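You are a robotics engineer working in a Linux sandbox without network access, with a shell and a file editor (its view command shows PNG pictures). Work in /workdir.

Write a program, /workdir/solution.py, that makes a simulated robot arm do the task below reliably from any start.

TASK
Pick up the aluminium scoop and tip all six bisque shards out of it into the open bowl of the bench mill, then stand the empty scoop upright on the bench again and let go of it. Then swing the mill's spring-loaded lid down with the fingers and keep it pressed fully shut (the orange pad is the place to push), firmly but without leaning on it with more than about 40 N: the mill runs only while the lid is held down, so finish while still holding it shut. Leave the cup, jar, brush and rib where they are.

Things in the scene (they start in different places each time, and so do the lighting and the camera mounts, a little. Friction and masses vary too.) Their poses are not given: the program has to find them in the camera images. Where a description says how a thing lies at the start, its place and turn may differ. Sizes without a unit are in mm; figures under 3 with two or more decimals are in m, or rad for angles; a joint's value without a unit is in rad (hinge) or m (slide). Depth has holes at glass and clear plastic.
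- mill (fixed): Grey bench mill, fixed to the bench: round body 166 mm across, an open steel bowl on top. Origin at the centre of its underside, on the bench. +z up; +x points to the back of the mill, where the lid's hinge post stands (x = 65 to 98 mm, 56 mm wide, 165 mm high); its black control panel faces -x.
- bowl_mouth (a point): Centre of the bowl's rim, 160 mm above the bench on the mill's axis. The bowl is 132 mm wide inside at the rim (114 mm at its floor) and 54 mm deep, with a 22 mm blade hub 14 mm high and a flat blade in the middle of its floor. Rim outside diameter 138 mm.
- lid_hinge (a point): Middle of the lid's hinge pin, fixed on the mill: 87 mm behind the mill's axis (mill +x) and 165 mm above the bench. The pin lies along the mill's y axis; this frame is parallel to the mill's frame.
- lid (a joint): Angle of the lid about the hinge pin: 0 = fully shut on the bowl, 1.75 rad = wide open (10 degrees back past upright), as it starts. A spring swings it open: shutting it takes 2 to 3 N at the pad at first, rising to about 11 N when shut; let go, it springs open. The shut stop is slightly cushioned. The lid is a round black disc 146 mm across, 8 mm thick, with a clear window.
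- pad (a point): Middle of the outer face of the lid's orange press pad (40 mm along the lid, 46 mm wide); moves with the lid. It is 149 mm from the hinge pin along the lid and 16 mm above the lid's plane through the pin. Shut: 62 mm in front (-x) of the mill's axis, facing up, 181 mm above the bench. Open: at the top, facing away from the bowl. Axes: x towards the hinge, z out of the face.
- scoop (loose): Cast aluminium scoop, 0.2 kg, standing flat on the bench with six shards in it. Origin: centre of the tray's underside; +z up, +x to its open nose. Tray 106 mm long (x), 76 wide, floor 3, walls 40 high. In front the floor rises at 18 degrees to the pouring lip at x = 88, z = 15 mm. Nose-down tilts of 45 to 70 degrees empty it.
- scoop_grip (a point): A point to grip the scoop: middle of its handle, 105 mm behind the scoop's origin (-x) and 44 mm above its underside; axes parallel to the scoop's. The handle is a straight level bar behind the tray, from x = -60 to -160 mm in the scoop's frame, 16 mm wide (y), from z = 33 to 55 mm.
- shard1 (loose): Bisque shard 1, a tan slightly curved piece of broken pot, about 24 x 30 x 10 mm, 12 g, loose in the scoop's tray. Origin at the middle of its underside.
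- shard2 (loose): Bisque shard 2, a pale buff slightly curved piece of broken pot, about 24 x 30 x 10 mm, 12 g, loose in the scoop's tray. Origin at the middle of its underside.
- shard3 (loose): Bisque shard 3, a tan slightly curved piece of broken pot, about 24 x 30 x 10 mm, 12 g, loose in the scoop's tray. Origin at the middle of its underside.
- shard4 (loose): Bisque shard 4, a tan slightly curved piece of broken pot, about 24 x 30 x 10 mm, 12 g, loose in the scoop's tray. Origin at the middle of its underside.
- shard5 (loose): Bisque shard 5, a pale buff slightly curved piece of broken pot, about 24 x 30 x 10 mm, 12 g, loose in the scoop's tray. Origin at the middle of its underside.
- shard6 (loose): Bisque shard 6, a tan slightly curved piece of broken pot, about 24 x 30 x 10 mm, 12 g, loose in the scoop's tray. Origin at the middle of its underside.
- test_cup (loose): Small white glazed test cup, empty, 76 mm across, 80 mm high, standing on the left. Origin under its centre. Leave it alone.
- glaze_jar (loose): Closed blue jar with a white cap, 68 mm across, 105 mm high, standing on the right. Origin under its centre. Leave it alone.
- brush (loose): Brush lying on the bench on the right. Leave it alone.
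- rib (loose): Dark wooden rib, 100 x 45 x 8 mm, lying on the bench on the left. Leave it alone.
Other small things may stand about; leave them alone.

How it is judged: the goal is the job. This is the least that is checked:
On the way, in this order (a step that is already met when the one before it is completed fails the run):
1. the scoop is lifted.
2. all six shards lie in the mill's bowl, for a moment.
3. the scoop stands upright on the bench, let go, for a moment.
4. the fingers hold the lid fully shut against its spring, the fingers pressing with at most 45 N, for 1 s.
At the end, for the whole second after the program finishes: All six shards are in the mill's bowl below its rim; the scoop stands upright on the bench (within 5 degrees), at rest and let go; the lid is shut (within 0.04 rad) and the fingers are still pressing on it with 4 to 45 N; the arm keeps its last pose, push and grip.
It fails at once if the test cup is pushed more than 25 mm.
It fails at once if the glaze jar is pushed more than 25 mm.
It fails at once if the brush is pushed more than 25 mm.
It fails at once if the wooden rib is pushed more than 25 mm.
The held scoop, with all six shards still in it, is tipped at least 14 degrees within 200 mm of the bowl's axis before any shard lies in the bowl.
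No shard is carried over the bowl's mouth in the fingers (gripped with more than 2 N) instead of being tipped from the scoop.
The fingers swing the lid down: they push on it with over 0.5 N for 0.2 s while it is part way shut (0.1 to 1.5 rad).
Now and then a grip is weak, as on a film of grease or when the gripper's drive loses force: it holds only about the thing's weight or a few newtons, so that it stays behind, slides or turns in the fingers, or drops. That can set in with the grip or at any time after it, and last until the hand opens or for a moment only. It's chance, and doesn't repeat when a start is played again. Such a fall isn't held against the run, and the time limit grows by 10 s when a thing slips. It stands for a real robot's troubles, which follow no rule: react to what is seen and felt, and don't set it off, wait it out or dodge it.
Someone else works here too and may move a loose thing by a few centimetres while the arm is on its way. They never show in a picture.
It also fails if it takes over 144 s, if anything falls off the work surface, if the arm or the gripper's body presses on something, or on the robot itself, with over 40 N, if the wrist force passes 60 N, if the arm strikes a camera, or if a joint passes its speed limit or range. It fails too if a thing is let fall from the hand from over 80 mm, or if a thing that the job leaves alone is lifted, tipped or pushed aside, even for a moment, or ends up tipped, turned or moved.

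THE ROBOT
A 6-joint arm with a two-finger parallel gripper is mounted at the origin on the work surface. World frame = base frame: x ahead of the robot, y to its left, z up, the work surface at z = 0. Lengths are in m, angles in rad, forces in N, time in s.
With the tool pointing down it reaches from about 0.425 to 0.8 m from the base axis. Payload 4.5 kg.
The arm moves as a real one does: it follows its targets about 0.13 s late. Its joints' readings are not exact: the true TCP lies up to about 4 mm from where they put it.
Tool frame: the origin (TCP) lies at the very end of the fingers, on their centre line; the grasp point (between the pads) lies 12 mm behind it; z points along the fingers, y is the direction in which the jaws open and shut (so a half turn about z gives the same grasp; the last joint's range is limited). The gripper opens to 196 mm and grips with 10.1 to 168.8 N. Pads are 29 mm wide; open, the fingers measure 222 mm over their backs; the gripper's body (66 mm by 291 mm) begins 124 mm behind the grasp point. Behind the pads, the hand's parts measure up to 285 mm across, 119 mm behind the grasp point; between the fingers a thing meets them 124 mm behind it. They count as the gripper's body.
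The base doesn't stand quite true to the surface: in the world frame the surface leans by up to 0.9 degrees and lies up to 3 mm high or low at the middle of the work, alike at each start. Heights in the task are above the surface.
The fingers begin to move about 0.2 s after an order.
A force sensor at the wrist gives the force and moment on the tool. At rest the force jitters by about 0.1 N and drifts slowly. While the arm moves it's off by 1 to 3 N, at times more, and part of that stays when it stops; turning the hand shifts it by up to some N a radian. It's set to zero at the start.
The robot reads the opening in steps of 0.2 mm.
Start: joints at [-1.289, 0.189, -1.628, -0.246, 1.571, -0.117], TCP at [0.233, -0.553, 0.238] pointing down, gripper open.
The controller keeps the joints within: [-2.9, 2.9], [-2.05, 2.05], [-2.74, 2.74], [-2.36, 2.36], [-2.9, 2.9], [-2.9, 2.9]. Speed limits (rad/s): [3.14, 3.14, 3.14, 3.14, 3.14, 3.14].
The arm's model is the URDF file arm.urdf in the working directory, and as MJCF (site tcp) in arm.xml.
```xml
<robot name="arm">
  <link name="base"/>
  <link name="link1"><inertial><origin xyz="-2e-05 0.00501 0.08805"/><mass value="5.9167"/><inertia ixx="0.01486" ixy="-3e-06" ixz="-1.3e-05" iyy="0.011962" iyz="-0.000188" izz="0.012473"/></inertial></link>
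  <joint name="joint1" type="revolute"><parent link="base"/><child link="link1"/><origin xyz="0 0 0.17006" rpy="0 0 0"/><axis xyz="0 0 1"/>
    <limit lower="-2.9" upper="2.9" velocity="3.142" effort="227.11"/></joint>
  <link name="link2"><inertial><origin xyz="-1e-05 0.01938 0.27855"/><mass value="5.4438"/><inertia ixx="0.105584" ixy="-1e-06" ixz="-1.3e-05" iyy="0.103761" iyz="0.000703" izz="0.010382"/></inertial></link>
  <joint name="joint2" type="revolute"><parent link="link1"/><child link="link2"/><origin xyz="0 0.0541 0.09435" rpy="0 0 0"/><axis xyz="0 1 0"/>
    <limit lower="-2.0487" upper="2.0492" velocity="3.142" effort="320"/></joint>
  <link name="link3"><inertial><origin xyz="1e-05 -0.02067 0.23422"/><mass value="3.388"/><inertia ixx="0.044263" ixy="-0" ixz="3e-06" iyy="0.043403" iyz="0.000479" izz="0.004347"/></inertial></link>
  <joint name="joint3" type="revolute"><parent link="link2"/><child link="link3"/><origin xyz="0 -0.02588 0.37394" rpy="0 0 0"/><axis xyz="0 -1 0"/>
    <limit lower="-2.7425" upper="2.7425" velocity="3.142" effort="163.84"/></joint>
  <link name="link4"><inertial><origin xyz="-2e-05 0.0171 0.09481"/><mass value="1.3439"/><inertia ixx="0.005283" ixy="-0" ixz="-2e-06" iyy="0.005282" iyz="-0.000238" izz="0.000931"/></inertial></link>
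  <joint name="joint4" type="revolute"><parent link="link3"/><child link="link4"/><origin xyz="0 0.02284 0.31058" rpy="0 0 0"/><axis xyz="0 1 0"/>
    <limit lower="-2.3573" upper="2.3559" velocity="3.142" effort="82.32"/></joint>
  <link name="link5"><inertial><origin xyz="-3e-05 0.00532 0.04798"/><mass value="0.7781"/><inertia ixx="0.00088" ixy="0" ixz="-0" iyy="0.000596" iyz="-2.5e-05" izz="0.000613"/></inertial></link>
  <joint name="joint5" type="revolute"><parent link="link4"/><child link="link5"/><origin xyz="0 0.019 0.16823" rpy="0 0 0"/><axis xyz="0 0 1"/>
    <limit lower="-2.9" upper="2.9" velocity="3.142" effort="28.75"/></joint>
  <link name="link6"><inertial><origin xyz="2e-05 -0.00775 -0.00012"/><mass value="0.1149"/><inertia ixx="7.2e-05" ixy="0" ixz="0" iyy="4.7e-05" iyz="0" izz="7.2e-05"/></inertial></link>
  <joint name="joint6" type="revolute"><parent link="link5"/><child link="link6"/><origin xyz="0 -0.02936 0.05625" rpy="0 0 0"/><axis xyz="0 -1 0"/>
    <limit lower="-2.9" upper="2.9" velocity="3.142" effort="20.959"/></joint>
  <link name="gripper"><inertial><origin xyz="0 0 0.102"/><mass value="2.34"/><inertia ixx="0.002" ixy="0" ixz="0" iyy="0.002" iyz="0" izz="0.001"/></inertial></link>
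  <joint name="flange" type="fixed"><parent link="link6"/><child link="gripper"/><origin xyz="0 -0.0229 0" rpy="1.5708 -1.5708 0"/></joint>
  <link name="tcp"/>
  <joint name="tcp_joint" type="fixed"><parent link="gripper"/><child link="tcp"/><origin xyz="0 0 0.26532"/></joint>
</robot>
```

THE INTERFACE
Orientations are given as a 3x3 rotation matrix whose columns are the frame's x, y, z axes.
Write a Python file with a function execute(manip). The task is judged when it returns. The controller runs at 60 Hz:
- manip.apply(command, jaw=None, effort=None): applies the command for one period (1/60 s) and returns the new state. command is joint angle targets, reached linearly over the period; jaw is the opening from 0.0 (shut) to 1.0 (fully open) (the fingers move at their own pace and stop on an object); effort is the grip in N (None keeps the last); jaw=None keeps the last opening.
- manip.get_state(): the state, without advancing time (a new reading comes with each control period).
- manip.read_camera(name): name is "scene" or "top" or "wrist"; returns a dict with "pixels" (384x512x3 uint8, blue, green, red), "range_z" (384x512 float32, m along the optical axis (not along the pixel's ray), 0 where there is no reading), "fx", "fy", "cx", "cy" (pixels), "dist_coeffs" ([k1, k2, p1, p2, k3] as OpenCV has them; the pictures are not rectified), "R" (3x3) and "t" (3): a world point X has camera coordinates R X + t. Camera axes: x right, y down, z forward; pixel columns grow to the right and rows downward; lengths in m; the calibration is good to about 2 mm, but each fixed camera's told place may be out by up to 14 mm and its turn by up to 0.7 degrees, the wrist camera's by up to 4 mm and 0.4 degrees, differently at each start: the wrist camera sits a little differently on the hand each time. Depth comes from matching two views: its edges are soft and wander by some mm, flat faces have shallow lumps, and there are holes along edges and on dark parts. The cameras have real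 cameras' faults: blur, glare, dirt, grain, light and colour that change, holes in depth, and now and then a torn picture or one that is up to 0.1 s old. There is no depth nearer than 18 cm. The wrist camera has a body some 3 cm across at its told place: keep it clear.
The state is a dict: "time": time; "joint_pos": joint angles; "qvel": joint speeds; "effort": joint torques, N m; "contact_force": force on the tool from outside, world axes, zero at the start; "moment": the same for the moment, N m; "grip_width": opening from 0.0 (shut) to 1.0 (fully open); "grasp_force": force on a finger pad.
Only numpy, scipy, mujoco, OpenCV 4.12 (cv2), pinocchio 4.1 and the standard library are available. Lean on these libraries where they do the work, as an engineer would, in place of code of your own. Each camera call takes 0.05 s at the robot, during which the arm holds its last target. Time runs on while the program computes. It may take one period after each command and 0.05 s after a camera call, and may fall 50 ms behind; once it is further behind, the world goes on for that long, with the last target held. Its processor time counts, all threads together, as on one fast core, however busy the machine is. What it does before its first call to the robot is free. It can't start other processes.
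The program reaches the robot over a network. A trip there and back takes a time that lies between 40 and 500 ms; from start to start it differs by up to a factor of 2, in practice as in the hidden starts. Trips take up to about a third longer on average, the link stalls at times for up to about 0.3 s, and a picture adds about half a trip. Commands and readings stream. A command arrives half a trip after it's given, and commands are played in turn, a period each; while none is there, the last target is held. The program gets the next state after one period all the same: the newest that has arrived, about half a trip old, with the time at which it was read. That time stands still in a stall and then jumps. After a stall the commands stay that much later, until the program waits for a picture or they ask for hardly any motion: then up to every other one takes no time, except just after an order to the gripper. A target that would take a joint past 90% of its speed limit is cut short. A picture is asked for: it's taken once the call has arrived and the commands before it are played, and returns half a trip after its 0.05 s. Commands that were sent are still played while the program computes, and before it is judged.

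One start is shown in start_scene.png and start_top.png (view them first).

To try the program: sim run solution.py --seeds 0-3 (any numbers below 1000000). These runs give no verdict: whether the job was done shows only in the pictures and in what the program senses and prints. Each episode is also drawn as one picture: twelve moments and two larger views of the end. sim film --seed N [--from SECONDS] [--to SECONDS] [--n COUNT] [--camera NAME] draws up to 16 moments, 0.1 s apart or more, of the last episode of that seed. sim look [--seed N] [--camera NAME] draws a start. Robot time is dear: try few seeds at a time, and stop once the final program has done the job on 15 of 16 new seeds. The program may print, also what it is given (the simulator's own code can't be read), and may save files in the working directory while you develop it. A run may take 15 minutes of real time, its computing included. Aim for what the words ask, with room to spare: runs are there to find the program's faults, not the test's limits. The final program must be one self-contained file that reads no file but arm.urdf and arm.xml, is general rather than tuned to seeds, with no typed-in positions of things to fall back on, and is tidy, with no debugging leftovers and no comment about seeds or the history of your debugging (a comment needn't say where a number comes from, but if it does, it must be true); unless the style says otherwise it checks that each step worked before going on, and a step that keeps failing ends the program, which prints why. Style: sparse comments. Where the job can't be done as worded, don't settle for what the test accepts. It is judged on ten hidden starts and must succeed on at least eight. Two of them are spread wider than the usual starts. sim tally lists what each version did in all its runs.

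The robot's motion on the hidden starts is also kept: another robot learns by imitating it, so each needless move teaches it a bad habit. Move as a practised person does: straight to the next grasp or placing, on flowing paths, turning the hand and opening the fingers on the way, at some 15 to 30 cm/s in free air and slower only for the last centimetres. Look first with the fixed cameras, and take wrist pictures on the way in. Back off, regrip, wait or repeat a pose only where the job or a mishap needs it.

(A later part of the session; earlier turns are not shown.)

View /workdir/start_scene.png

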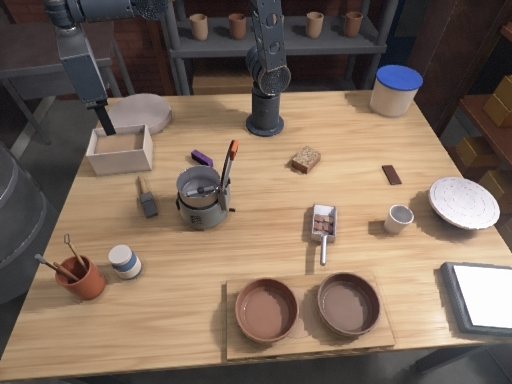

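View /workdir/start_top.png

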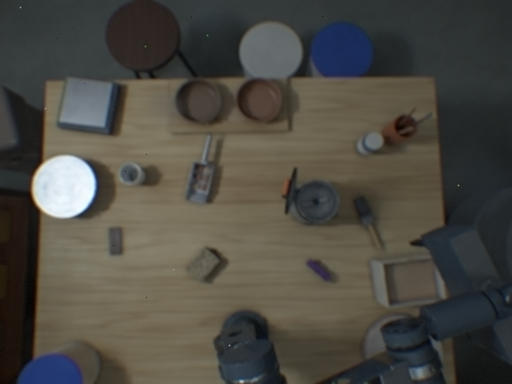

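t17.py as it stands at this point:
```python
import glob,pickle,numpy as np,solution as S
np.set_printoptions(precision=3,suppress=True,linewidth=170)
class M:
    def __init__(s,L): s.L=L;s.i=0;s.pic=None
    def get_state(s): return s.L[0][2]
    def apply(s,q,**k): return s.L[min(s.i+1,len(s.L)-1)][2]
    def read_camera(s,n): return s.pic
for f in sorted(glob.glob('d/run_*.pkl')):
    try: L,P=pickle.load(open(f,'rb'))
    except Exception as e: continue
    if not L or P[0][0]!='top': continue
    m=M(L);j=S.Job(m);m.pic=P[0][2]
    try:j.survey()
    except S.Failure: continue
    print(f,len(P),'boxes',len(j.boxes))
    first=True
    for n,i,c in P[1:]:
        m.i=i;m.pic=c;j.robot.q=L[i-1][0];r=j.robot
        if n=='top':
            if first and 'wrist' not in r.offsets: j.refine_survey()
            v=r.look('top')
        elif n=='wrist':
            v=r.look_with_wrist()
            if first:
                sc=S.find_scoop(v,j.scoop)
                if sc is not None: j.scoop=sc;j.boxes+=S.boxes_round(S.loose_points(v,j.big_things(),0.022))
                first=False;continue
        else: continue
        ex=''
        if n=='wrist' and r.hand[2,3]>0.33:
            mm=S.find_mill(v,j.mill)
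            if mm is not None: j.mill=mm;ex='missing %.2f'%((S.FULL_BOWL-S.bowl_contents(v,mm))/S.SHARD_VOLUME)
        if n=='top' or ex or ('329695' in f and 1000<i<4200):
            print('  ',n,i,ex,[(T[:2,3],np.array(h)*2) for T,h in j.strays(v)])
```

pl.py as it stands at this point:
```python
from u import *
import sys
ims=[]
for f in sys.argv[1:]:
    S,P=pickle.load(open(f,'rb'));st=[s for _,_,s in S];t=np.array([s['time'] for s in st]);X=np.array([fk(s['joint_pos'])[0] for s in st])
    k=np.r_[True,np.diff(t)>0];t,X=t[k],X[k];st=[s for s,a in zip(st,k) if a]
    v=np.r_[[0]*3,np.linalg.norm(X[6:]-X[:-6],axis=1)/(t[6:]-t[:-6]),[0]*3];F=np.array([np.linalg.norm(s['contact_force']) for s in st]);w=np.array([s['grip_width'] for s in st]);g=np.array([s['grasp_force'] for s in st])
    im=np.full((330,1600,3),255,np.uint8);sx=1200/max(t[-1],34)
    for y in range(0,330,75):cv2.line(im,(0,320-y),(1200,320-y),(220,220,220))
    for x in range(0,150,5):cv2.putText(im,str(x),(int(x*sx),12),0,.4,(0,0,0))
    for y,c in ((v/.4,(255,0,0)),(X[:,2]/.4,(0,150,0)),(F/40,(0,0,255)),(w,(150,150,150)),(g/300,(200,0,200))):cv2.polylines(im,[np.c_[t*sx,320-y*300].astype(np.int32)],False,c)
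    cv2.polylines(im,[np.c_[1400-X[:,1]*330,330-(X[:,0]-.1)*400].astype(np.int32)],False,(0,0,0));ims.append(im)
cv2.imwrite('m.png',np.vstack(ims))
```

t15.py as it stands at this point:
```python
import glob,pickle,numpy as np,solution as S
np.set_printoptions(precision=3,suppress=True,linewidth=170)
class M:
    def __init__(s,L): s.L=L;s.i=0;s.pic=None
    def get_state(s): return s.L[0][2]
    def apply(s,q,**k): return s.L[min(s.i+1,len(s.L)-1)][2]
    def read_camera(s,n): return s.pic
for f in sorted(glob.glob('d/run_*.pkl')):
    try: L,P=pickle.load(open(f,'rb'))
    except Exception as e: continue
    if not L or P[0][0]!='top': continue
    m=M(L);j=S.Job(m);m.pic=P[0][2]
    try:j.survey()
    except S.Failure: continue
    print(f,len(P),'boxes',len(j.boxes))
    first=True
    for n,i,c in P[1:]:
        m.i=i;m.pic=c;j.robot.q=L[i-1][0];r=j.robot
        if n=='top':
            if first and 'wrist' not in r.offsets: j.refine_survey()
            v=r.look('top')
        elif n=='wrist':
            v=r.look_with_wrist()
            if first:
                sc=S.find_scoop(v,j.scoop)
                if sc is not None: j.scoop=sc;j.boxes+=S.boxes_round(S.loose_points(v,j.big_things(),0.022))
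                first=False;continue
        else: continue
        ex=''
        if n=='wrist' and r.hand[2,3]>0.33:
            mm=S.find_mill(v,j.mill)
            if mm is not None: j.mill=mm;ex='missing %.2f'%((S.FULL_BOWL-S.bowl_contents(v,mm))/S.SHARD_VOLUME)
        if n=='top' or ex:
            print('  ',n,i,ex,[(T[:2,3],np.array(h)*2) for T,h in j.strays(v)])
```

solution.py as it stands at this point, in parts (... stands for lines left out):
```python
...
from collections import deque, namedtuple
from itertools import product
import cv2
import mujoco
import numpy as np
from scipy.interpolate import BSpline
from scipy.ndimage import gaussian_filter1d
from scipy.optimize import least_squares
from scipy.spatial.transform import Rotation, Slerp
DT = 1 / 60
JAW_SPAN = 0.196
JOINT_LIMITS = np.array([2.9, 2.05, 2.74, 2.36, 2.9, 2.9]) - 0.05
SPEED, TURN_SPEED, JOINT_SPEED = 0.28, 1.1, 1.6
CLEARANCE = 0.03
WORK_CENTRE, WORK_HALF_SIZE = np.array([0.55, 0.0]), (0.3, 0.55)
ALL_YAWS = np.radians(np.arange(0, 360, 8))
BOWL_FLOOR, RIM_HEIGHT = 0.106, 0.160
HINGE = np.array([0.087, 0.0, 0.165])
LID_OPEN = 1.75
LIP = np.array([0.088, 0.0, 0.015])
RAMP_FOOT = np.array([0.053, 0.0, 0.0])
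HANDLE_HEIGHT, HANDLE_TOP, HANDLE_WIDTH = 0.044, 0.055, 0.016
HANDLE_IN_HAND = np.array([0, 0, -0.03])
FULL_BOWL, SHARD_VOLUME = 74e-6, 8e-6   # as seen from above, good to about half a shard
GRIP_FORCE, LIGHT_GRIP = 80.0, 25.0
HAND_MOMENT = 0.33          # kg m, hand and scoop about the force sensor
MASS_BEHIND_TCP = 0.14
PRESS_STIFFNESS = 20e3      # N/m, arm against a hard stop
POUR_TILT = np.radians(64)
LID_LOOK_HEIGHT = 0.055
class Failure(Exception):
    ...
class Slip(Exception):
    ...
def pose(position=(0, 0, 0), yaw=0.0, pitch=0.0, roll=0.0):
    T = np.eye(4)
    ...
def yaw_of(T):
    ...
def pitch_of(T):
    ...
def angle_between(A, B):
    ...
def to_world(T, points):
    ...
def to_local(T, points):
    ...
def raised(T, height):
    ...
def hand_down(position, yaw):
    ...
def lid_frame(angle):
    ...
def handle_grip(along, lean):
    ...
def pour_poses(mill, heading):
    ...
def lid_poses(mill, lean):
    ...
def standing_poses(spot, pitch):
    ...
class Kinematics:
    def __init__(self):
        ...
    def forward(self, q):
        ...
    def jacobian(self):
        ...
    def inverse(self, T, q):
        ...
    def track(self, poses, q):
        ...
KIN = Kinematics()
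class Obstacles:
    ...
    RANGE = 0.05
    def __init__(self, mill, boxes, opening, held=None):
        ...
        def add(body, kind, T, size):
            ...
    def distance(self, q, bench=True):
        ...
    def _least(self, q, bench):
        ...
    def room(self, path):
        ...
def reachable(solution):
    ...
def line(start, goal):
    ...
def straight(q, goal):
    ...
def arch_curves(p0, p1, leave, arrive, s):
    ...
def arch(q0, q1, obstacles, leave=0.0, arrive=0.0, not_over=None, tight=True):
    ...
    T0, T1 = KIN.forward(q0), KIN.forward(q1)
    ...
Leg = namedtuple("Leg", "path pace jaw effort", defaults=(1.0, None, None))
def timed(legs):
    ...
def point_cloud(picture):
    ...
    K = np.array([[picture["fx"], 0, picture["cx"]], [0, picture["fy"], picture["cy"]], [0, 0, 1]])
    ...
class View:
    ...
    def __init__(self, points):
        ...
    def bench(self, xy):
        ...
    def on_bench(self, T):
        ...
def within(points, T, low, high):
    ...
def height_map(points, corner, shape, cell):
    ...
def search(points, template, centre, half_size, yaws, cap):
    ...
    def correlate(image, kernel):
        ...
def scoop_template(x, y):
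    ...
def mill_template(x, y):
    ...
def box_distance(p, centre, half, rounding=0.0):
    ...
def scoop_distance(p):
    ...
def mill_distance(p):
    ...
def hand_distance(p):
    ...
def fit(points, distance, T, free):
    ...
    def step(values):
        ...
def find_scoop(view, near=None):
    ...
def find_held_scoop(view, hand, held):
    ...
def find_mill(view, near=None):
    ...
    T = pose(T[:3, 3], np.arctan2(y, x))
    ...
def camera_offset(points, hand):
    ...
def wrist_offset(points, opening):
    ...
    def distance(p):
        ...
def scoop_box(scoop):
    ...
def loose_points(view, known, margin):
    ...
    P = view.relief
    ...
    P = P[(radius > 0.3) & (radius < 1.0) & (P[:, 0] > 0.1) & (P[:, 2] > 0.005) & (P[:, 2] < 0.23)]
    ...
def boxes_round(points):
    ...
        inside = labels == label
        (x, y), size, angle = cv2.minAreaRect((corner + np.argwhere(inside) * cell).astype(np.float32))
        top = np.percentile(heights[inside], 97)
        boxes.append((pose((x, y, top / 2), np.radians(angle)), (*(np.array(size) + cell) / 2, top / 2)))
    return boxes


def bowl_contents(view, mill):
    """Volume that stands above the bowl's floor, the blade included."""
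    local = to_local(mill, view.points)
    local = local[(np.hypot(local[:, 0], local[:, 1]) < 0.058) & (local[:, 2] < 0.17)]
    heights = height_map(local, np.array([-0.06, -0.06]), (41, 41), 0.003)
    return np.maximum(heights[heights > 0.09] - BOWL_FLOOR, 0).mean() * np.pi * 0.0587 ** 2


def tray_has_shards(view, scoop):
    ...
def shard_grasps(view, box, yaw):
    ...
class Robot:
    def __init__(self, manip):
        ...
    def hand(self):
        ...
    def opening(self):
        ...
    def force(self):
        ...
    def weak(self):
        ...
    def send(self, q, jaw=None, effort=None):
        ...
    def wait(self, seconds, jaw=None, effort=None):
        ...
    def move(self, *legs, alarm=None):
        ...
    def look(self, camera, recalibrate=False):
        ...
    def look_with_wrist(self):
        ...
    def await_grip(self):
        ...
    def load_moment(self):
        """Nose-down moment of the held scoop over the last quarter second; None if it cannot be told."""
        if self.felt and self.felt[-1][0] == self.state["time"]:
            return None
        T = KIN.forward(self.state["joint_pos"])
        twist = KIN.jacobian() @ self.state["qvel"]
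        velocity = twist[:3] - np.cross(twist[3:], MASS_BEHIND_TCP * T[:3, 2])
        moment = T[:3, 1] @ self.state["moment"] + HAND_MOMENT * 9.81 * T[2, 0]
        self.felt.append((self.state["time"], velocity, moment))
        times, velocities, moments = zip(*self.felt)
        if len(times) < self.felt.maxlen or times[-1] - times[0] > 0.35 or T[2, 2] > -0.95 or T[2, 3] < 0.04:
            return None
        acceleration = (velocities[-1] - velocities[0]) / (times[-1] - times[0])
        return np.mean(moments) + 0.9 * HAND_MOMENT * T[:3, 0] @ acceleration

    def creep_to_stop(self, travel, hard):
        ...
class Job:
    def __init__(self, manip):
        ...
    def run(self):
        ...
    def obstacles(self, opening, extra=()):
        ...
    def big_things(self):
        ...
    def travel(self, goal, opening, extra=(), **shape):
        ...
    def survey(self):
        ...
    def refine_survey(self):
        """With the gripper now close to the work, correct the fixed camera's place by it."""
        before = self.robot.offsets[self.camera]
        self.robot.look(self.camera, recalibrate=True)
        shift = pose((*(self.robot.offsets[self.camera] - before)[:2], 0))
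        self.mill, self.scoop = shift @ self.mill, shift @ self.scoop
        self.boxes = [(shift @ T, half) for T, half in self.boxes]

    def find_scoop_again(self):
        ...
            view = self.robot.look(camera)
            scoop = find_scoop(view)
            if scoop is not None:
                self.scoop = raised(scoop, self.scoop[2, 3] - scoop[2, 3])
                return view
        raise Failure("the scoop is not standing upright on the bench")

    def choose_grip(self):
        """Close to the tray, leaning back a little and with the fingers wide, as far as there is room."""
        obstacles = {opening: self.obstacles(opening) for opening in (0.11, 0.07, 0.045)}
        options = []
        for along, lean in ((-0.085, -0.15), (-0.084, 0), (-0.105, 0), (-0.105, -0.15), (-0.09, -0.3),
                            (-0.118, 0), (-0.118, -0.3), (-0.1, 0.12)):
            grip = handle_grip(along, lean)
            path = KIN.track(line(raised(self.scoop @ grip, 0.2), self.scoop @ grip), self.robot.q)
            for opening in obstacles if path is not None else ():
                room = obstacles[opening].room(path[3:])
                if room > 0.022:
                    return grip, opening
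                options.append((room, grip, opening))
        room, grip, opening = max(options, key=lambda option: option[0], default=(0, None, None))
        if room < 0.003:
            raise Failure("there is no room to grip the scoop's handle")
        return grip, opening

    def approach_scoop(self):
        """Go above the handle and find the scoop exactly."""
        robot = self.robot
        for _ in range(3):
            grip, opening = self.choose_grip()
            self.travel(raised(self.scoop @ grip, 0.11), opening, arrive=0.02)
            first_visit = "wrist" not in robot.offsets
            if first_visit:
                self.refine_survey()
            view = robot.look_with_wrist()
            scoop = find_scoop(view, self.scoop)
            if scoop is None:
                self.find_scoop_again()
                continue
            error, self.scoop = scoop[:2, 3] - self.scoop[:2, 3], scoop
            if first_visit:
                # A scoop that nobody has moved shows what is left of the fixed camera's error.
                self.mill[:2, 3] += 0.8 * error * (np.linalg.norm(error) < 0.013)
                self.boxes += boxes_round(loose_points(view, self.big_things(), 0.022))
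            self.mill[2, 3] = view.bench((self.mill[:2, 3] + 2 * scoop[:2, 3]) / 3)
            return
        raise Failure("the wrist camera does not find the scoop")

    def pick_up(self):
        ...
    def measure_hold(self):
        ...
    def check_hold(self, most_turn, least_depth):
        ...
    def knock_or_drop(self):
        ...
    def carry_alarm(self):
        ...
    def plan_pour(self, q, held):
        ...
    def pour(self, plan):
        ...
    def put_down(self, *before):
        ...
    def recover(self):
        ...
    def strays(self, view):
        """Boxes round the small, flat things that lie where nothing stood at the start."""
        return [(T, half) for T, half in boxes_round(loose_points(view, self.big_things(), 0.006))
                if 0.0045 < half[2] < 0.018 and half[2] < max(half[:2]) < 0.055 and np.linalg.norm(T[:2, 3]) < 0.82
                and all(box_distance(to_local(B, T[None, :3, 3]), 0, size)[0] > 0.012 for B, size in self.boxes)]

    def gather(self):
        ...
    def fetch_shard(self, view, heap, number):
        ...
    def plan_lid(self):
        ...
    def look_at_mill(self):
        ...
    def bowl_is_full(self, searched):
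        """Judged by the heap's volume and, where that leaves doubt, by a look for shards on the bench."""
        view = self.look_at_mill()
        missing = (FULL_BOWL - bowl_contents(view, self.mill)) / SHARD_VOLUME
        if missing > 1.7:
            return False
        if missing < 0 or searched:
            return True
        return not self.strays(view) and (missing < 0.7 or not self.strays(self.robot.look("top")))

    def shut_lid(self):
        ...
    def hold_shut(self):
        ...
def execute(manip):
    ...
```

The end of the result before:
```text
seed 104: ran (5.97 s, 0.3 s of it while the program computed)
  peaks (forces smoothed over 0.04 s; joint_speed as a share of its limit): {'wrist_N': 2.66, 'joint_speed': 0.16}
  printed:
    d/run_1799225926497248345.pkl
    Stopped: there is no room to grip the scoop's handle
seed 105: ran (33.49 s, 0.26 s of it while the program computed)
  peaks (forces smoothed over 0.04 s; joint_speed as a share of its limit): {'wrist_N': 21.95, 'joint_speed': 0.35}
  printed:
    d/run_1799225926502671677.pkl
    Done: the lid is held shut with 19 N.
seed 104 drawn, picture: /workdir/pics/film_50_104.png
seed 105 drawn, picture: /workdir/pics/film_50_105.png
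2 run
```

```bash
cd /workdir && sed -e "s#glob.glob('d/run_\*.pkl')#glob.glob('d/run_17992259*.pkl')#" t15.py > t17.py; python3 t17.py
cat > t18.py <<'E'
import sys,pickle,numpy as np,cv2,solution as S,time
exec(open('t15.py').read().split('for f in')[0])
ims=[]
for f in sys.argv[1:]:
    L,P=pickle.load(open(f,'rb'));m=M(L);j=S.Job(m);m.pic=P[0][2];r=j.robot
    v0=r.look('top');t=time.process_time();j.survey();n0=len(j.boxes);print('survey',time.process_time()-t)
    pts=[v0.relief]
    for n,i,c in P[1:3]:
        m.i=i;m.pic=c;r.q=L[i-1][0]
        if n=='top': j.refine_survey()
        else:
            v=r.look_with_wrist();j.scoop=S.find_scoop(v,j.scoop);j.boxes+=S.boxes_round(S.loose_points(v,j.big_things(),0.022));pts.append(v.relief)
    H=S.height_map(np.vstack(pts),np.array([0,-.7]),(334,467),0.003)
    im=cv2.resize(cv2.applyColorMap(np.clip(H*2500+20,0,255).astype(np.uint8),2),None,fx=2,fy=2,interpolation=0)
    for k,(T,h) in enumerate(j.boxes):
        c=S.to_world(T,np.array([[1,1,0],[1,-1,0],[-1,-1,0],[-1,1,0]])*h)[:,:2]
        p=((c-(0,-.7))/.0015)[:,::-1].astype(np.int32);col=(255,255,255) if k<n0 else (255,0,255)
        cv2.polylines(im,[p],True,col);cv2.putText(im,'%d'%(h[2]*2000),tuple(map(int,p.mean(0))),0,.35,col)
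    print(n0,len(j.boxes))
    try: t=time.process_time();g,o=j.choose_grip();print(g[:3,3],o,time.process_time()-t)
    except S.Failure as e: print(e)
    ims.append(im)
cv2.imwrite('m.png',np.hstack(ims))
E
python3 t18.py d/run_17992259*.pkl
```

View /workdir/m.png

```text
d/run_1799225926497248345.pkl 3 boxes 16
   top 162  []
d/run_1799225926502671677.pkl 7 boxes 14
   top 99  []
   wrist 1030 missing 0.48 []
survey 0.987647621
16 17
there is no room to grip the scoop's handle
survey 0.850670553
14 15
[-0.081  0.     0.014] 0.11 0.09585365900000031
```

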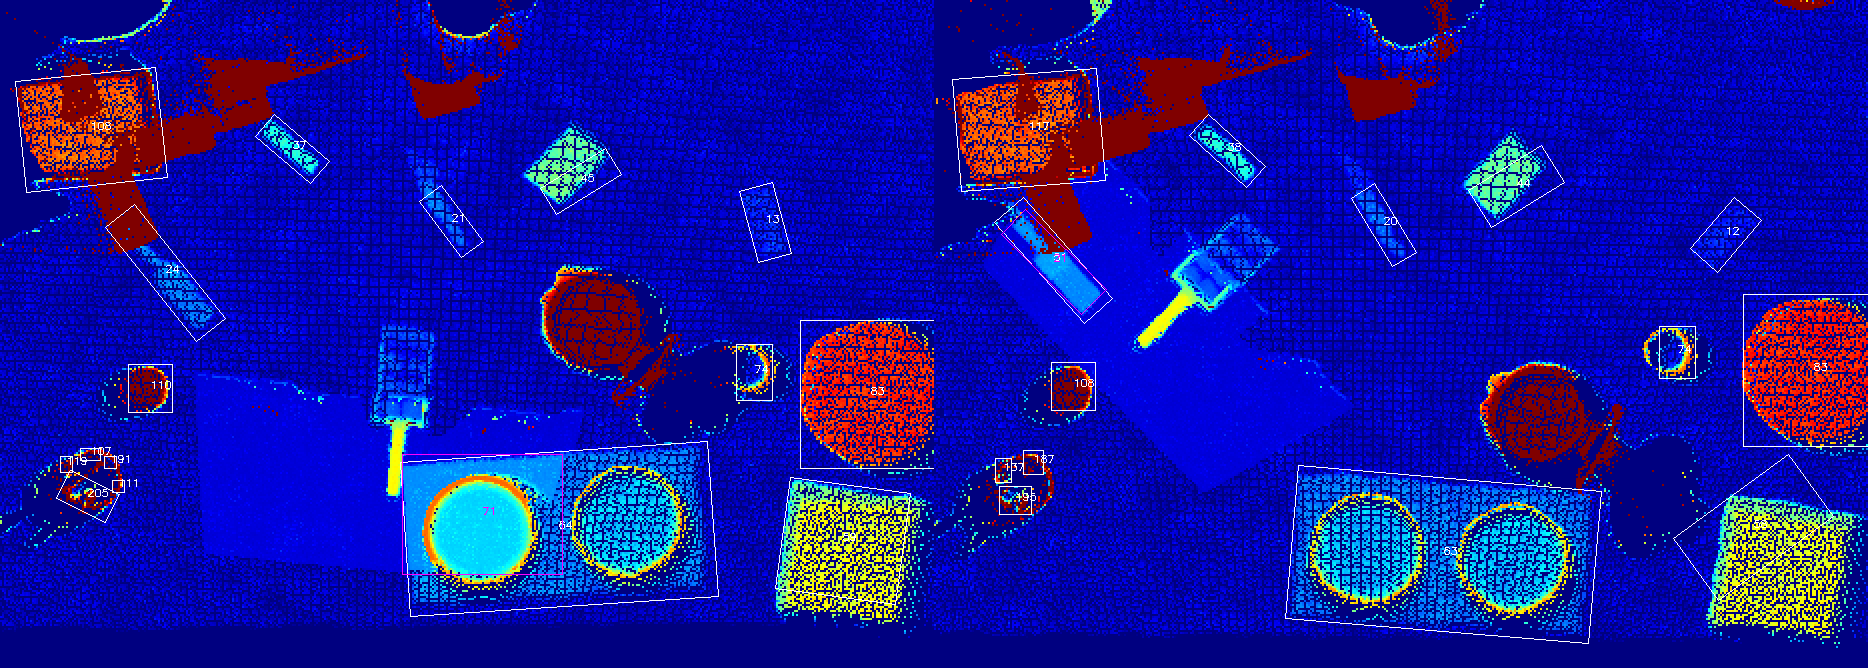

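```bash
cd /workdir && cat >> t18.py <<'E'
E
cat > t19.py <<'E'
import sys
sys.argv=['',"d/run_1799225926497248345.pkl"]
exec(open('t18.py').read())
print(j.scoop[:3,3],np.degrees(S.yaw_of(j.scoop)))
for along,lean in ((-0.085,-.15),(-.084,0),(-.1,.12)):
    g=S.handle_grip(along,lean);path=S.KIN.track(S.line(S.raised(j.scoop@g,.2),j.scoop@g),r.q)
    print(along,lean,None if path is None else [round(j.obstacles(o).room(path[3:]),4) for o in (.11,.07,.045)])
p=S.within(v.relief,j.scoop,(-.2,-.1,.008),(-.06,.1,.03));p=p[S.scoop_distance(S.to_local(j.scoop,p))>.022];l=S.to_local(j.scoop,p)
print(np.percentile(l,[0,1,50,90,99,100],axis=0))
E
python3 t19.py; grep -n "HANDLE_IN_HAND\|handle_grip\|check_hold\|boxes_round" solution.py
```

```text
survey 0.9911866150000002
16 17
there is no room to grip the scoop's handle
[ 0.583 -0.098  0.001] 174.91177739312508
-0.085 -0.15 [-0.011, -0.0092, -0.0081]
-0.084 0 [-0.006, -0.0042, -0.0031]
-0.1 0.12 [-0.0254, -0.0236, -0.0225]
[[-0.2   -0.1    0.008]
 [-0.199 -0.099  0.01 ]
 [-0.152 -0.056  0.017]
 [-0.116 -0.026  0.025]
 [-0.106 -0.013  0.028]
 [-0.078  0.008  0.03 ]]
27:HANDLE_IN_HAND = np.array([0, 0, -0.03])
88:def handle_grip(along, lean):
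90:    return pose((along, 0, HANDLE_HEIGHT), pitch=lean) @ hand_down(HANDLE_IN_HAND, np.pi)
461:    pivot = pose((to_local(held, HANDLE_IN_HAND)[0], 0, HANDLE_HEIGHT))
526:def boxes_round(points):
753:                self.boxes = boxes_round(loose_points(view, self.big_things(), 0.022))
784:            grip = handle_grip(along, lean)
814:                self.boxes += boxes_round(loose_points(view, self.big_things(), 0.022))
834:        self.check_hold(0.07, 0.025)
849:                slide = np.linalg.norm(to_local(before, HANDLE_IN_HAND) - to_local(held, HANDLE_IN_HAND))
858:    def check_hold(self, most_turn, least_depth):
911:            self.check_hold(0.35, 0.02)
936:            pivot = np.array([to_local(self.held, HANDLE_IN_HAND)[0], 0, HANDLE_HEIGHT])
982:        return [(T, half) for T, half in boxes_round(loose_points(view, self.big_things(), 0.006))
```

```bash
cd /workdir && cat > t20.py <<'E'
import sys
s=open('t15.py').read()
s=s.replace("print('  ',n,i,ex,[(T[:2,3],np.array(h)*2) for T,h in j.strays(v)])","""
            for T,h in S.boxes_round(S.loose_points(v,j.big_things(),0.006)):
                d=min(S.box_distance(S.to_local(B,T[None,:3,3]),0,z)[0] for B,z in j.boxes)
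                if d>0.002 and h[2]<0.022 and max(h[:2])<0.06 and np.linalg.norm(T[:2,3])<.82: print('   ',n,i,ex,T[:2,3],np.array(h)*2,'d %.3f'%d,'mill',S.to_local(j.mill,T[:3,3])[:2],'scoop',S.to_local(j.scoop,T[:3,3])[:2])""".strip())
s=s.replace("    print(f,len(P),'boxes',len(j.boxes))\n","    print(f)\n").replace("sorted(glob.glob('d/run_*.pkl'))","[f for f in sorted(glob.glob('d/run_*.pkl')) if '329695' not in f]")
exec(s)
E
python3 t20.py | grep -B1 "^ "
```

```text
d/run_1799222336905758808.pkl
    top 214  [ 0.378 -0.646] [0.018 0.018 0.01 ] d 0.095 mill [-0.407  0.037] scoop [-0.588  0.734]
d/run_1799222336906595787.pkl
    wrist 1017 missing 0.16 [0.39  0.326] [0.018 0.018 0.032] d 0.112 mill [-0.072  0.112] scoop [ 0.421 -0.214]
d/run_1799222336966721359.pkl
    top 136  [0.333 0.557] [0.024 0.024 0.009] d 0.046 mill [0.06 0.31] scoop [ 0.662 -0.382]
--
d/run_1799222487610109131.pkl
    top 134  [0.744 0.332] [0.018 0.018 0.008] d 0.127 mill [ 0.182 -0.128] scoop [ 0.222 -0.488]
--
d/run_1799223701164694205.pkl
    wrist 1011 missing 0.17 [0.402 0.242] [0.018 0.018 0.036] d 0.114 mill [-0.123  0.043] scoop [ 0.351 -0.169]
    wrist 1011 missing 0.17 [0.486 0.44 ] [0.018 0.018 0.032] d 0.022 mill [0.075 0.128] scoop [ 0.457 -0.356]
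d/run_1799223823594496502.pkl
    wrist 1314 missing 0.22 [ 0.504 -0.214] [0.018 0.018 0.027] d 0.220 mill [-0.258 -0.183] scoop [0.054 0.054]
d/run_1799223922767799392.pkl
    wrist 1668 missing -0.29 [0.414 0.218] [0.018 0.018 0.041] d 0.109 mill [-0.095  0.099] scoop [ 0.296 -0.393]
--
d/run_1799224213420088386.pkl
    wrist 1894 missing 0.10 [ 0.438 -0.298] [0.018 0.018 0.031] d 0.137 mill [-0.132  0.035] scoop [-0.094  0.479]
--
d/run_1799224542125784109.pkl
    top 1051  [0.207 0.254] [0.018 0.024 0.007] d 0.042 mill [0.415 0.505] scoop [0.354 0.029]
    top 1051  [0.579 0.131] [0.024 0.024 0.033] d 0.157 mill [0.394 0.113] scoop [-0.034  0.086]
    top 1256  [0.484 0.148] [0.069 0.112 0.028] d 0.156 mill [0.385 0.21 ] scoop [0.063 0.086]
    top 1256  [0.544 0.162] [0.029 0.065 0.031] d 0.193 mill [0.414 0.156] scoop [0.007 0.062]
d/run_1799225093092426974.pkl
    wrist 1130 missing 0.53 [ 0.336 -0.106] [0.018 0.018 0.04 ] d 0.129 mill [-0.067  0.107] scoop [-0.154  0.409]
--
d/run_1799225926502671677.pkl
    wrist 1030 missing 0.48 [0.48  0.203] [0.024 0.018 0.036] d 0.154 mill [-0.059  0.116] scoop [ 0.281 -0.402]
    wrist 1030 missing 0.48 [0.528 0.11 ] [0.018 0.018 0.041] d 0.172 mill [-0.121  0.031] scoop [ 0.182 -0.369]
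```

```bash
cd /workdir && cp solution.py v_before.py && python3 - <<'E'
s=open('solution.py').read()
def rep(a,b):
    global s
    assert s.count(a)==1,a
    s=s.replace(a,b)
rep('''def handle_grip(along, lean):
''','''def handle_grip(along, lean, rise):
''')
rep("pose((along, 0, HANDLE_HEIGHT), pitch=lean) @","pose((along, 0, HANDLE_HEIGHT + rise), pitch=lean) @")
a=s[s.index('def boxes_round'):s.index('def bowl_contents')]
b='''def boxes_round(points):
    """An upright box round each cluster of points; a wide, uneven one gets a slab and small boxes on it."""
    cell, corner = 0.006, np.array([0.0, -1.0])
    heights = height_map(points, corner, (168, 335), cell)
    solid = cv2.morphologyEx((heights > 0).astype(np.uint8), cv2.MORPH_OPEN, np.ones((3, 3), np.uint8))
    count, labels = cv2.connectedComponents(solid, connectivity=4)

    def box(cells, top):
        (x, y), size, angle = cv2.minAreaRect((corner + cells * cell).astype(np.float32))
        return pose((x, y, top / 2), np.radians(angle)), (*(np.array(size) + cell) / 2, top / 2)

    boxes = []
    for label in range(1, count):
        cells, z = np.argwhere(labels == label), heights[labels == label]
        slab, top = np.percentile(z, (35, 97))
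        if len(cells) < 300 or slab > 0.03 or top < slab + 0.02:
            boxes.append(box(cells, top))
            continue
        boxes.append(box(cells, slab + 0.002))
        cells, z = cells[z > slab + 0.014], z[z > slab + 0.014]
        tiles = cells // 14 @ (100, 1)
        boxes += [box(cells[tiles == tile], z[tiles == tile].max()) for tile in np.unique(tiles)]
    return boxes


def shard_like(view, T, half):
    """Small, flat and solid, unlike the sparse points that trail off the edges in a depth picture."""
    if not (0.0045 < half[2] < 0.018 and half[2] < max(half[:2]) < 0.055):
        return False
    heights = within(view.relief, T, (-0.04, -0.04, -0.03), (0.04, 0.04, 0.02))[:, 2]
    return np.count_nonzero(heights > 0.005) > 0.03 * len(heights)


'''
rep(a,b)
rep('''        """Boxes round the small, flat things that lie where nothing stood at the start."""''','''        """Boxes round the shards that lie where nothing stood at the start."""''')
rep("if 0.0045 < half[2] < 0.018 and half[2] < max(half[:2]) < 0.055 and np.linalg.norm(T[:2, 3]) < 0.82","if shard_like(view, T, half) and np.linalg.norm(T[:2, 3]) < 0.82")
rep("        if missing < 0 or searched:","        if missing < 0.4 or searched:")
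a=s[s.index('    def choose_grip'):s.index('    def approach_scoop')]
b='''    def choose_grip(self):
        """Deep, close to the tray, leaning back a little and with the fingers wide, as far as there is room."""
        obstacles = {opening: self.obstacles(opening) for opening in (0.11, 0.07, 0.045)}
        holds = ((-0.085, -0.15), (-0.084, 0), (-0.105, 0), (-0.105, -0.15), (-0.09, -0.3), (-0.118, 0),
                 (-0.118, -0.3), (-0.1, 0.12))
        options = []
        for rise, (along, lean) in product((0, 0.016), holds):
            if rise and max(options, default=(0,))[0] > 0.012:
                break
            grip = handle_grip(along, lean, rise)
            path = KIN.track(line(raised(self.scoop @ grip, 0.2), self.scoop @ grip), self.robot.q)
            for opening in obstacles if path is not None else ():
                room = obstacles[opening].room(path[3:])
                if room > 0.022:
                    return grip, opening
                options.append((room + 0.03 * opening, -len(options), room, grip, opening))
        if not options or max(options)[2] < 0.002:
            raise Failure("there is no room to grip the scoop's handle")
        return max(options)[3:]

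'''
rep(a,b)
rep('''                self.mill[:2, 3] += 0.8 * error * (np.linalg.norm(error) < 0.013)
''','''                self.shift_surroundings(0.8 * error * (np.linalg.norm(error) < 0.013))
''')
rep('''        shift = pose((*(self.robot.offsets[self.camera] - before)[:2], 0))
        self.mill, self.scoop = shift @ self.mill, shift @ self.scoop
        self.boxes = [(shift @ T, half) for T, half in self.boxes]
''','''        shift = (self.robot.offsets[self.camera] - before)[:2]
        self.scoop[:2, 3] += shift
        self.shift_surroundings(shift)

    def shift_surroundings(self, shift):
        for T in (self.mill, *(T for T, _ in self.boxes)):
            T[:2, 3] += shift
''')
open('solution.py','w').write(s)
E
sed -i 's/g=S.handle_grip(along,lean);/g=S.handle_grip(along,lean,RISE);/; s/^for along,lean in/for RISE in (0,.016):\n  for along,lean in/' t19.py
python3 t19.py; python3 t18.py d/run_17992259*.pkl
```

View /workdir/m.png

```text
survey 0.969132855
31 40
[-0.105  0.     0.03 ] 0.11 0.111463761
[ 0.583 -0.098  0.001] 174.91177739312508
-0.085 -0.15 [-0.0046, -0.0028, -0.0017]
-0.084 0 [-0.006, -0.0042, -0.0031]
-0.1 0.12 [-0.0145, -0.0143, -0.0142]
-0.085 -0.15 [0.0005, 0.0007, 0.0009]
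-0.084 0 [0.0025, 0.0025, 0.0]
-0.1 0.12 [0.0014, 0.0, 0.0017]
[[-0.2   -0.1    0.008]
 [-0.199 -0.099  0.01 ]
 [-0.152 -0.056  0.017]
 [-0.116 -0.026  0.025]
 [-0.106 -0.013  0.028]
 [-0.078  0.008  0.03 ]]
survey 1.087257682
31 40
[-0.105  0.     0.03 ] 0.11 0.0773955479999997
survey 1.067651445
31 32
[-0.081  0.     0.014] 0.11 0.11178241699999969
```

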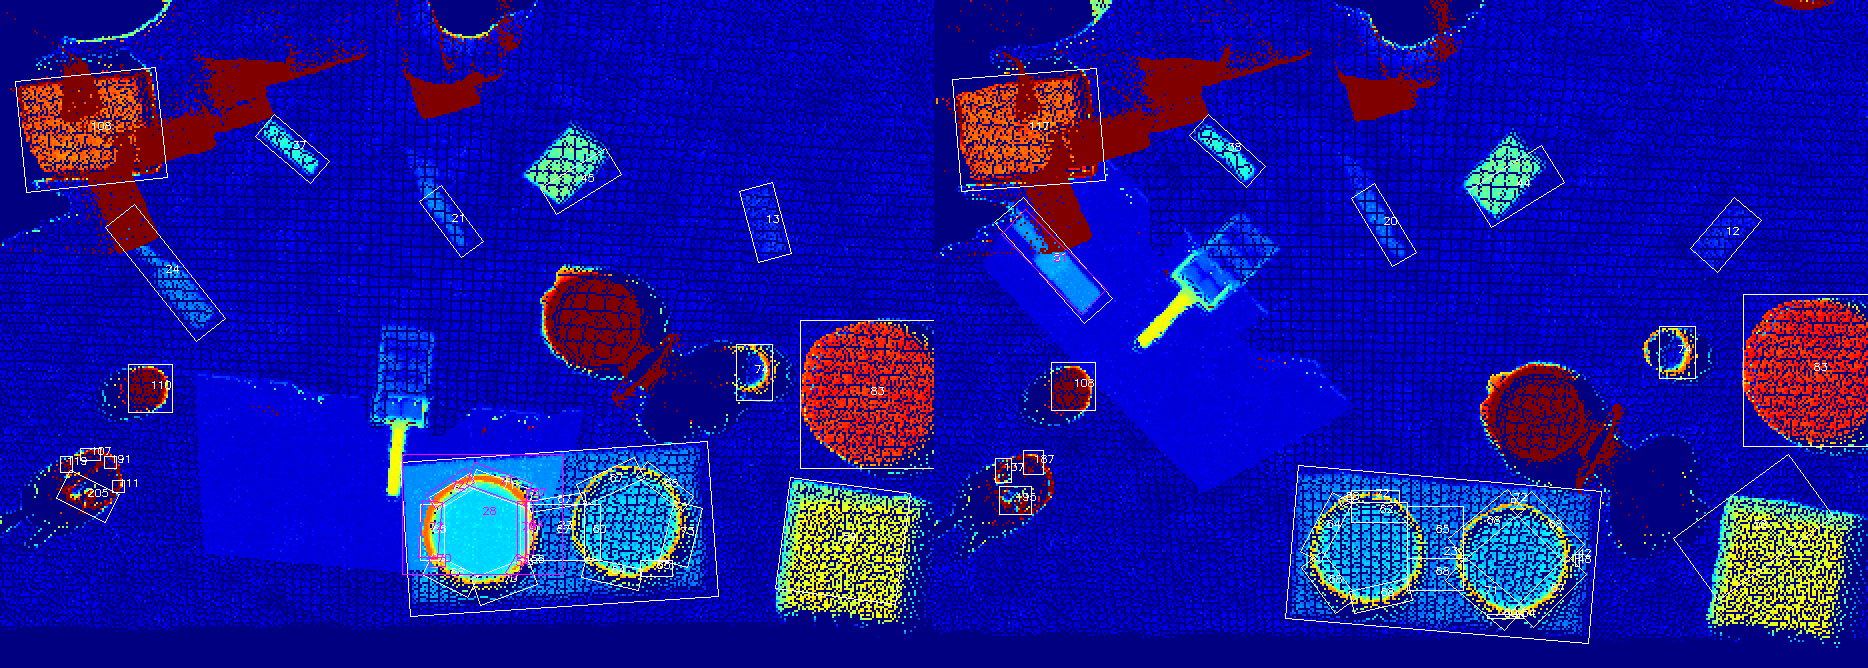

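```bash
cd /workdir && python3 - <<'E'
s=open('solution.py').read()
def rep(a,b):
    global s
    assert s.count(a)==1,a
    s=s.replace(a,b)
rep("np.percentile(z, (35, 97))","np.percentile(z, (20, 97))")
rep("box(cells, slab + 0.002)","box(cells, slab + 0.003)")
rep("cells[z > slab + 0.014], z[z > slab + 0.014]","cells[z > slab + 0.016], z[z > slab + 0.016]")
a=s[s.index('        options = []\n        for rise'):s.index('    def approach_scoop')]
b='''        options = []
        for rise, (rank, (along, lean)) in product((0, 0.016), enumerate(holds)):
            grip = handle_grip(along, lean, rise)
            path = KIN.track(line(raised(self.scoop @ grip, 0.2), self.scoop @ grip), self.robot.q)
            for opening in obstacles if path is not None else ():
                room = obstacles[opening].room(path[3:])
                if room > 0.022 and not rise:
                    return grip, opening
                if room > 0.002:
                    options.append((min(room, 0.022) + 0.03 * opening - 0.0007 * rank - rise / 2, grip, opening))
        if not options:
            raise Failure("there is no room to grip the scoop's handle")
        return max(options, key=lambda option: option[0])[1:]

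'''
rep(a,b)
rep('''    def check_hold(self, most_turn, least_depth):
        self.measure_hold()
        depth = HANDLE_TOP - to_local(self.held, (0, 0, 0))[2]
''','''    def check_hold(self, most_turn, least_depth):
        """The depth is how far the fingertips reach down the handle, as a share of what was gripped."""
        self.measure_hold()
        depth = (HANDLE_TOP - to_local(self.held, (0, 0, 0))[2]) / (HANDLE_TOP - self.grip[2, 3])
''')
rep("check_hold(0.07, 0.025)","check_hold(0.07, 0.6)")
rep("check_hold(0.35, 0.02)","check_hold(0.35, 0.5)")
rep("or T[2, 3] < 0.04:","or T[2, 3] < 0.05:")
open('solution.py','w').write(s)
E
cat >> t19.py <<'E'
print('plane',v.plane,v0.plane)
for y in (-.03,-.06,.04):
  print([round(1000*np.median(S.within(v.relief,j.scoop,(x-.004,y-.004,-1),(x+.004,y+.004,1))[:,2]),1) for x in np.arange(-.08,-.2,-.008)])
print([np.round(h,3) for T,h in j.boxes if max(h[:2])>.1])
E
python3 t19.py 2>&1 | grep -v Warn; python3 t17.py;  sed -e "s/if n=='top' or ex:/if n=='top' or ex or ('329695' in f and 1000<i<4200):/; s/\[(T\[:2,3\],np.array(h)\*2) for T,h in j.strays(v)\]/len(j.strays(v))/" t15.py > t17.py; python3 t17.py | grep -v " 0$" | grep -B1 "^ "
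```

```text
survey 0.88474404
31 40
[-0.084  0.     0.03 ] 0.11 0.08556493300000012
[ 0.583 -0.098  0.001] 174.91177739312508
-0.085 -0.15 [-0.0038, -0.002, -0.0009]
-0.084 0 [-0.006, -0.0042, -0.0031]
-0.1 0.12 [-0.009, -0.0088, -0.0086]
-0.085 -0.15 [0.0061, 0.0061, 0.0063]
-0.084 0 [0.0081, 0.0081, 0.0081]
-0.1 0.12 [0.0, 0.0, 0.0073]
[[-0.2   -0.1    0.008]
 [-0.199 -0.099  0.01 ]
 [-0.152 -0.056  0.017]
 [-0.116 -0.026  0.025]
 [-0.106 -0.013  0.028]
 [-0.078  0.008  0.03 ]]
plane [-0.006  0.     0.004] [-0.011  0.006  0.005]
[np.float64(0.2), np.float64(-0.2), np.float64(-0.1), np.float64(-0.1), np.float64(8.9), np.float64(17.7), np.float64(17.9), np.float64(17.8), np.float64(18.2), np.float64(17.9), np.float64(17.9), np.float64(18.2), np.float64(18.0), np.float64(17.9), np.float64(18.0)]
[np.float64(0.2), np.float64(0.3), np.float64(0.2), np.float64(0.6), np.float64(18.0), np.float64(18.0), np.float64(18.1), np.float64(18.1), np.float64(17.8), np.float64(18.3), np.float64(18.7), np.float64(57.2), np.float64(63.6), np.float64(35.2), np.float64(25.2)]
[np.float64(-0.2), np.float64(-0.3), np.float64(-0.0), np.float64(-0.1), np.float64(-0.1), np.float64(-0.1), np.float64(-0.1), np.float64(-0.4), np.float64(-0.1), np.float64(-0.1), np.float64(-0.1), np.float64(0.0), np.float64(0.3), np.float64(0.2), np.float64(0.0)]
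[array([0.083, 0.106, 0.054]), array([0.109, 0.028, 0.012]), array([0.111, 0.105, 0.042]), array([0.116, 0.231, 0.011]), array([0.12 , 0.09 , 0.011])]
d/run_1799225926497248345.pkl 3 boxes 31
   top 162  []
d/run_1799225926502671677.pkl 7 boxes 31
   top 99  []
   wrist 1030 missing 0.48 []
d/run_1799222336905758808.pkl 4 boxes 30
   top 214  1
--
d/run_1799224074057329233.pkl 13 boxes 29
   top 654  3
--
d/run_1799224542125784109.pkl 9 boxes 32
   top 1256  1
d/run_1799224711392329695.pkl 20 boxes 27
   top 909  6
   wrist 1041  3
   wrist 1110  5
   wrist 1615  4
   wrist 1993  2
   wrist 2404  2
   wrist 2727  1
   wrist 3148  1
```

```bash
cd /workdir && grep -n "sol_dev\|import\|handle_grip" mock.py; python3 mock.py 1 40 2>&1 | tail -4; cat solution.py wrap.py > dev.py; sim run dev.py --seeds 104
```

```text
1:import sys,time,builtins,numpy as np
2:import solution as S
3:from solution import *
27 ok T 27.5 cpu 1.7 mill [ 0.479 -0.094] 49 scoop [0.635 0.28 ] 108  []
1.0 [22.667 24.525 28.583]
seed 104: ran (28.98 s, 0.47 s of it while the program computed)
  peaks (forces smoothed over 0.04 s; joint_speed as a share of its limit): {'wrist_N': 28.78, 'joint_speed': 0.39}
  printed:
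    d/run_1799226284505348156.pkl
    Done: the lid is held shut with 26 N.
seed 104 drawn, picture: /workdir/pics/film_51_104.png
1 run
```

View /workdir/pics/film_51_104.png

```bash
cd /workdir && python3 pl.py d/run_1799226284505348156.pkl
```

View /workdir/m.png

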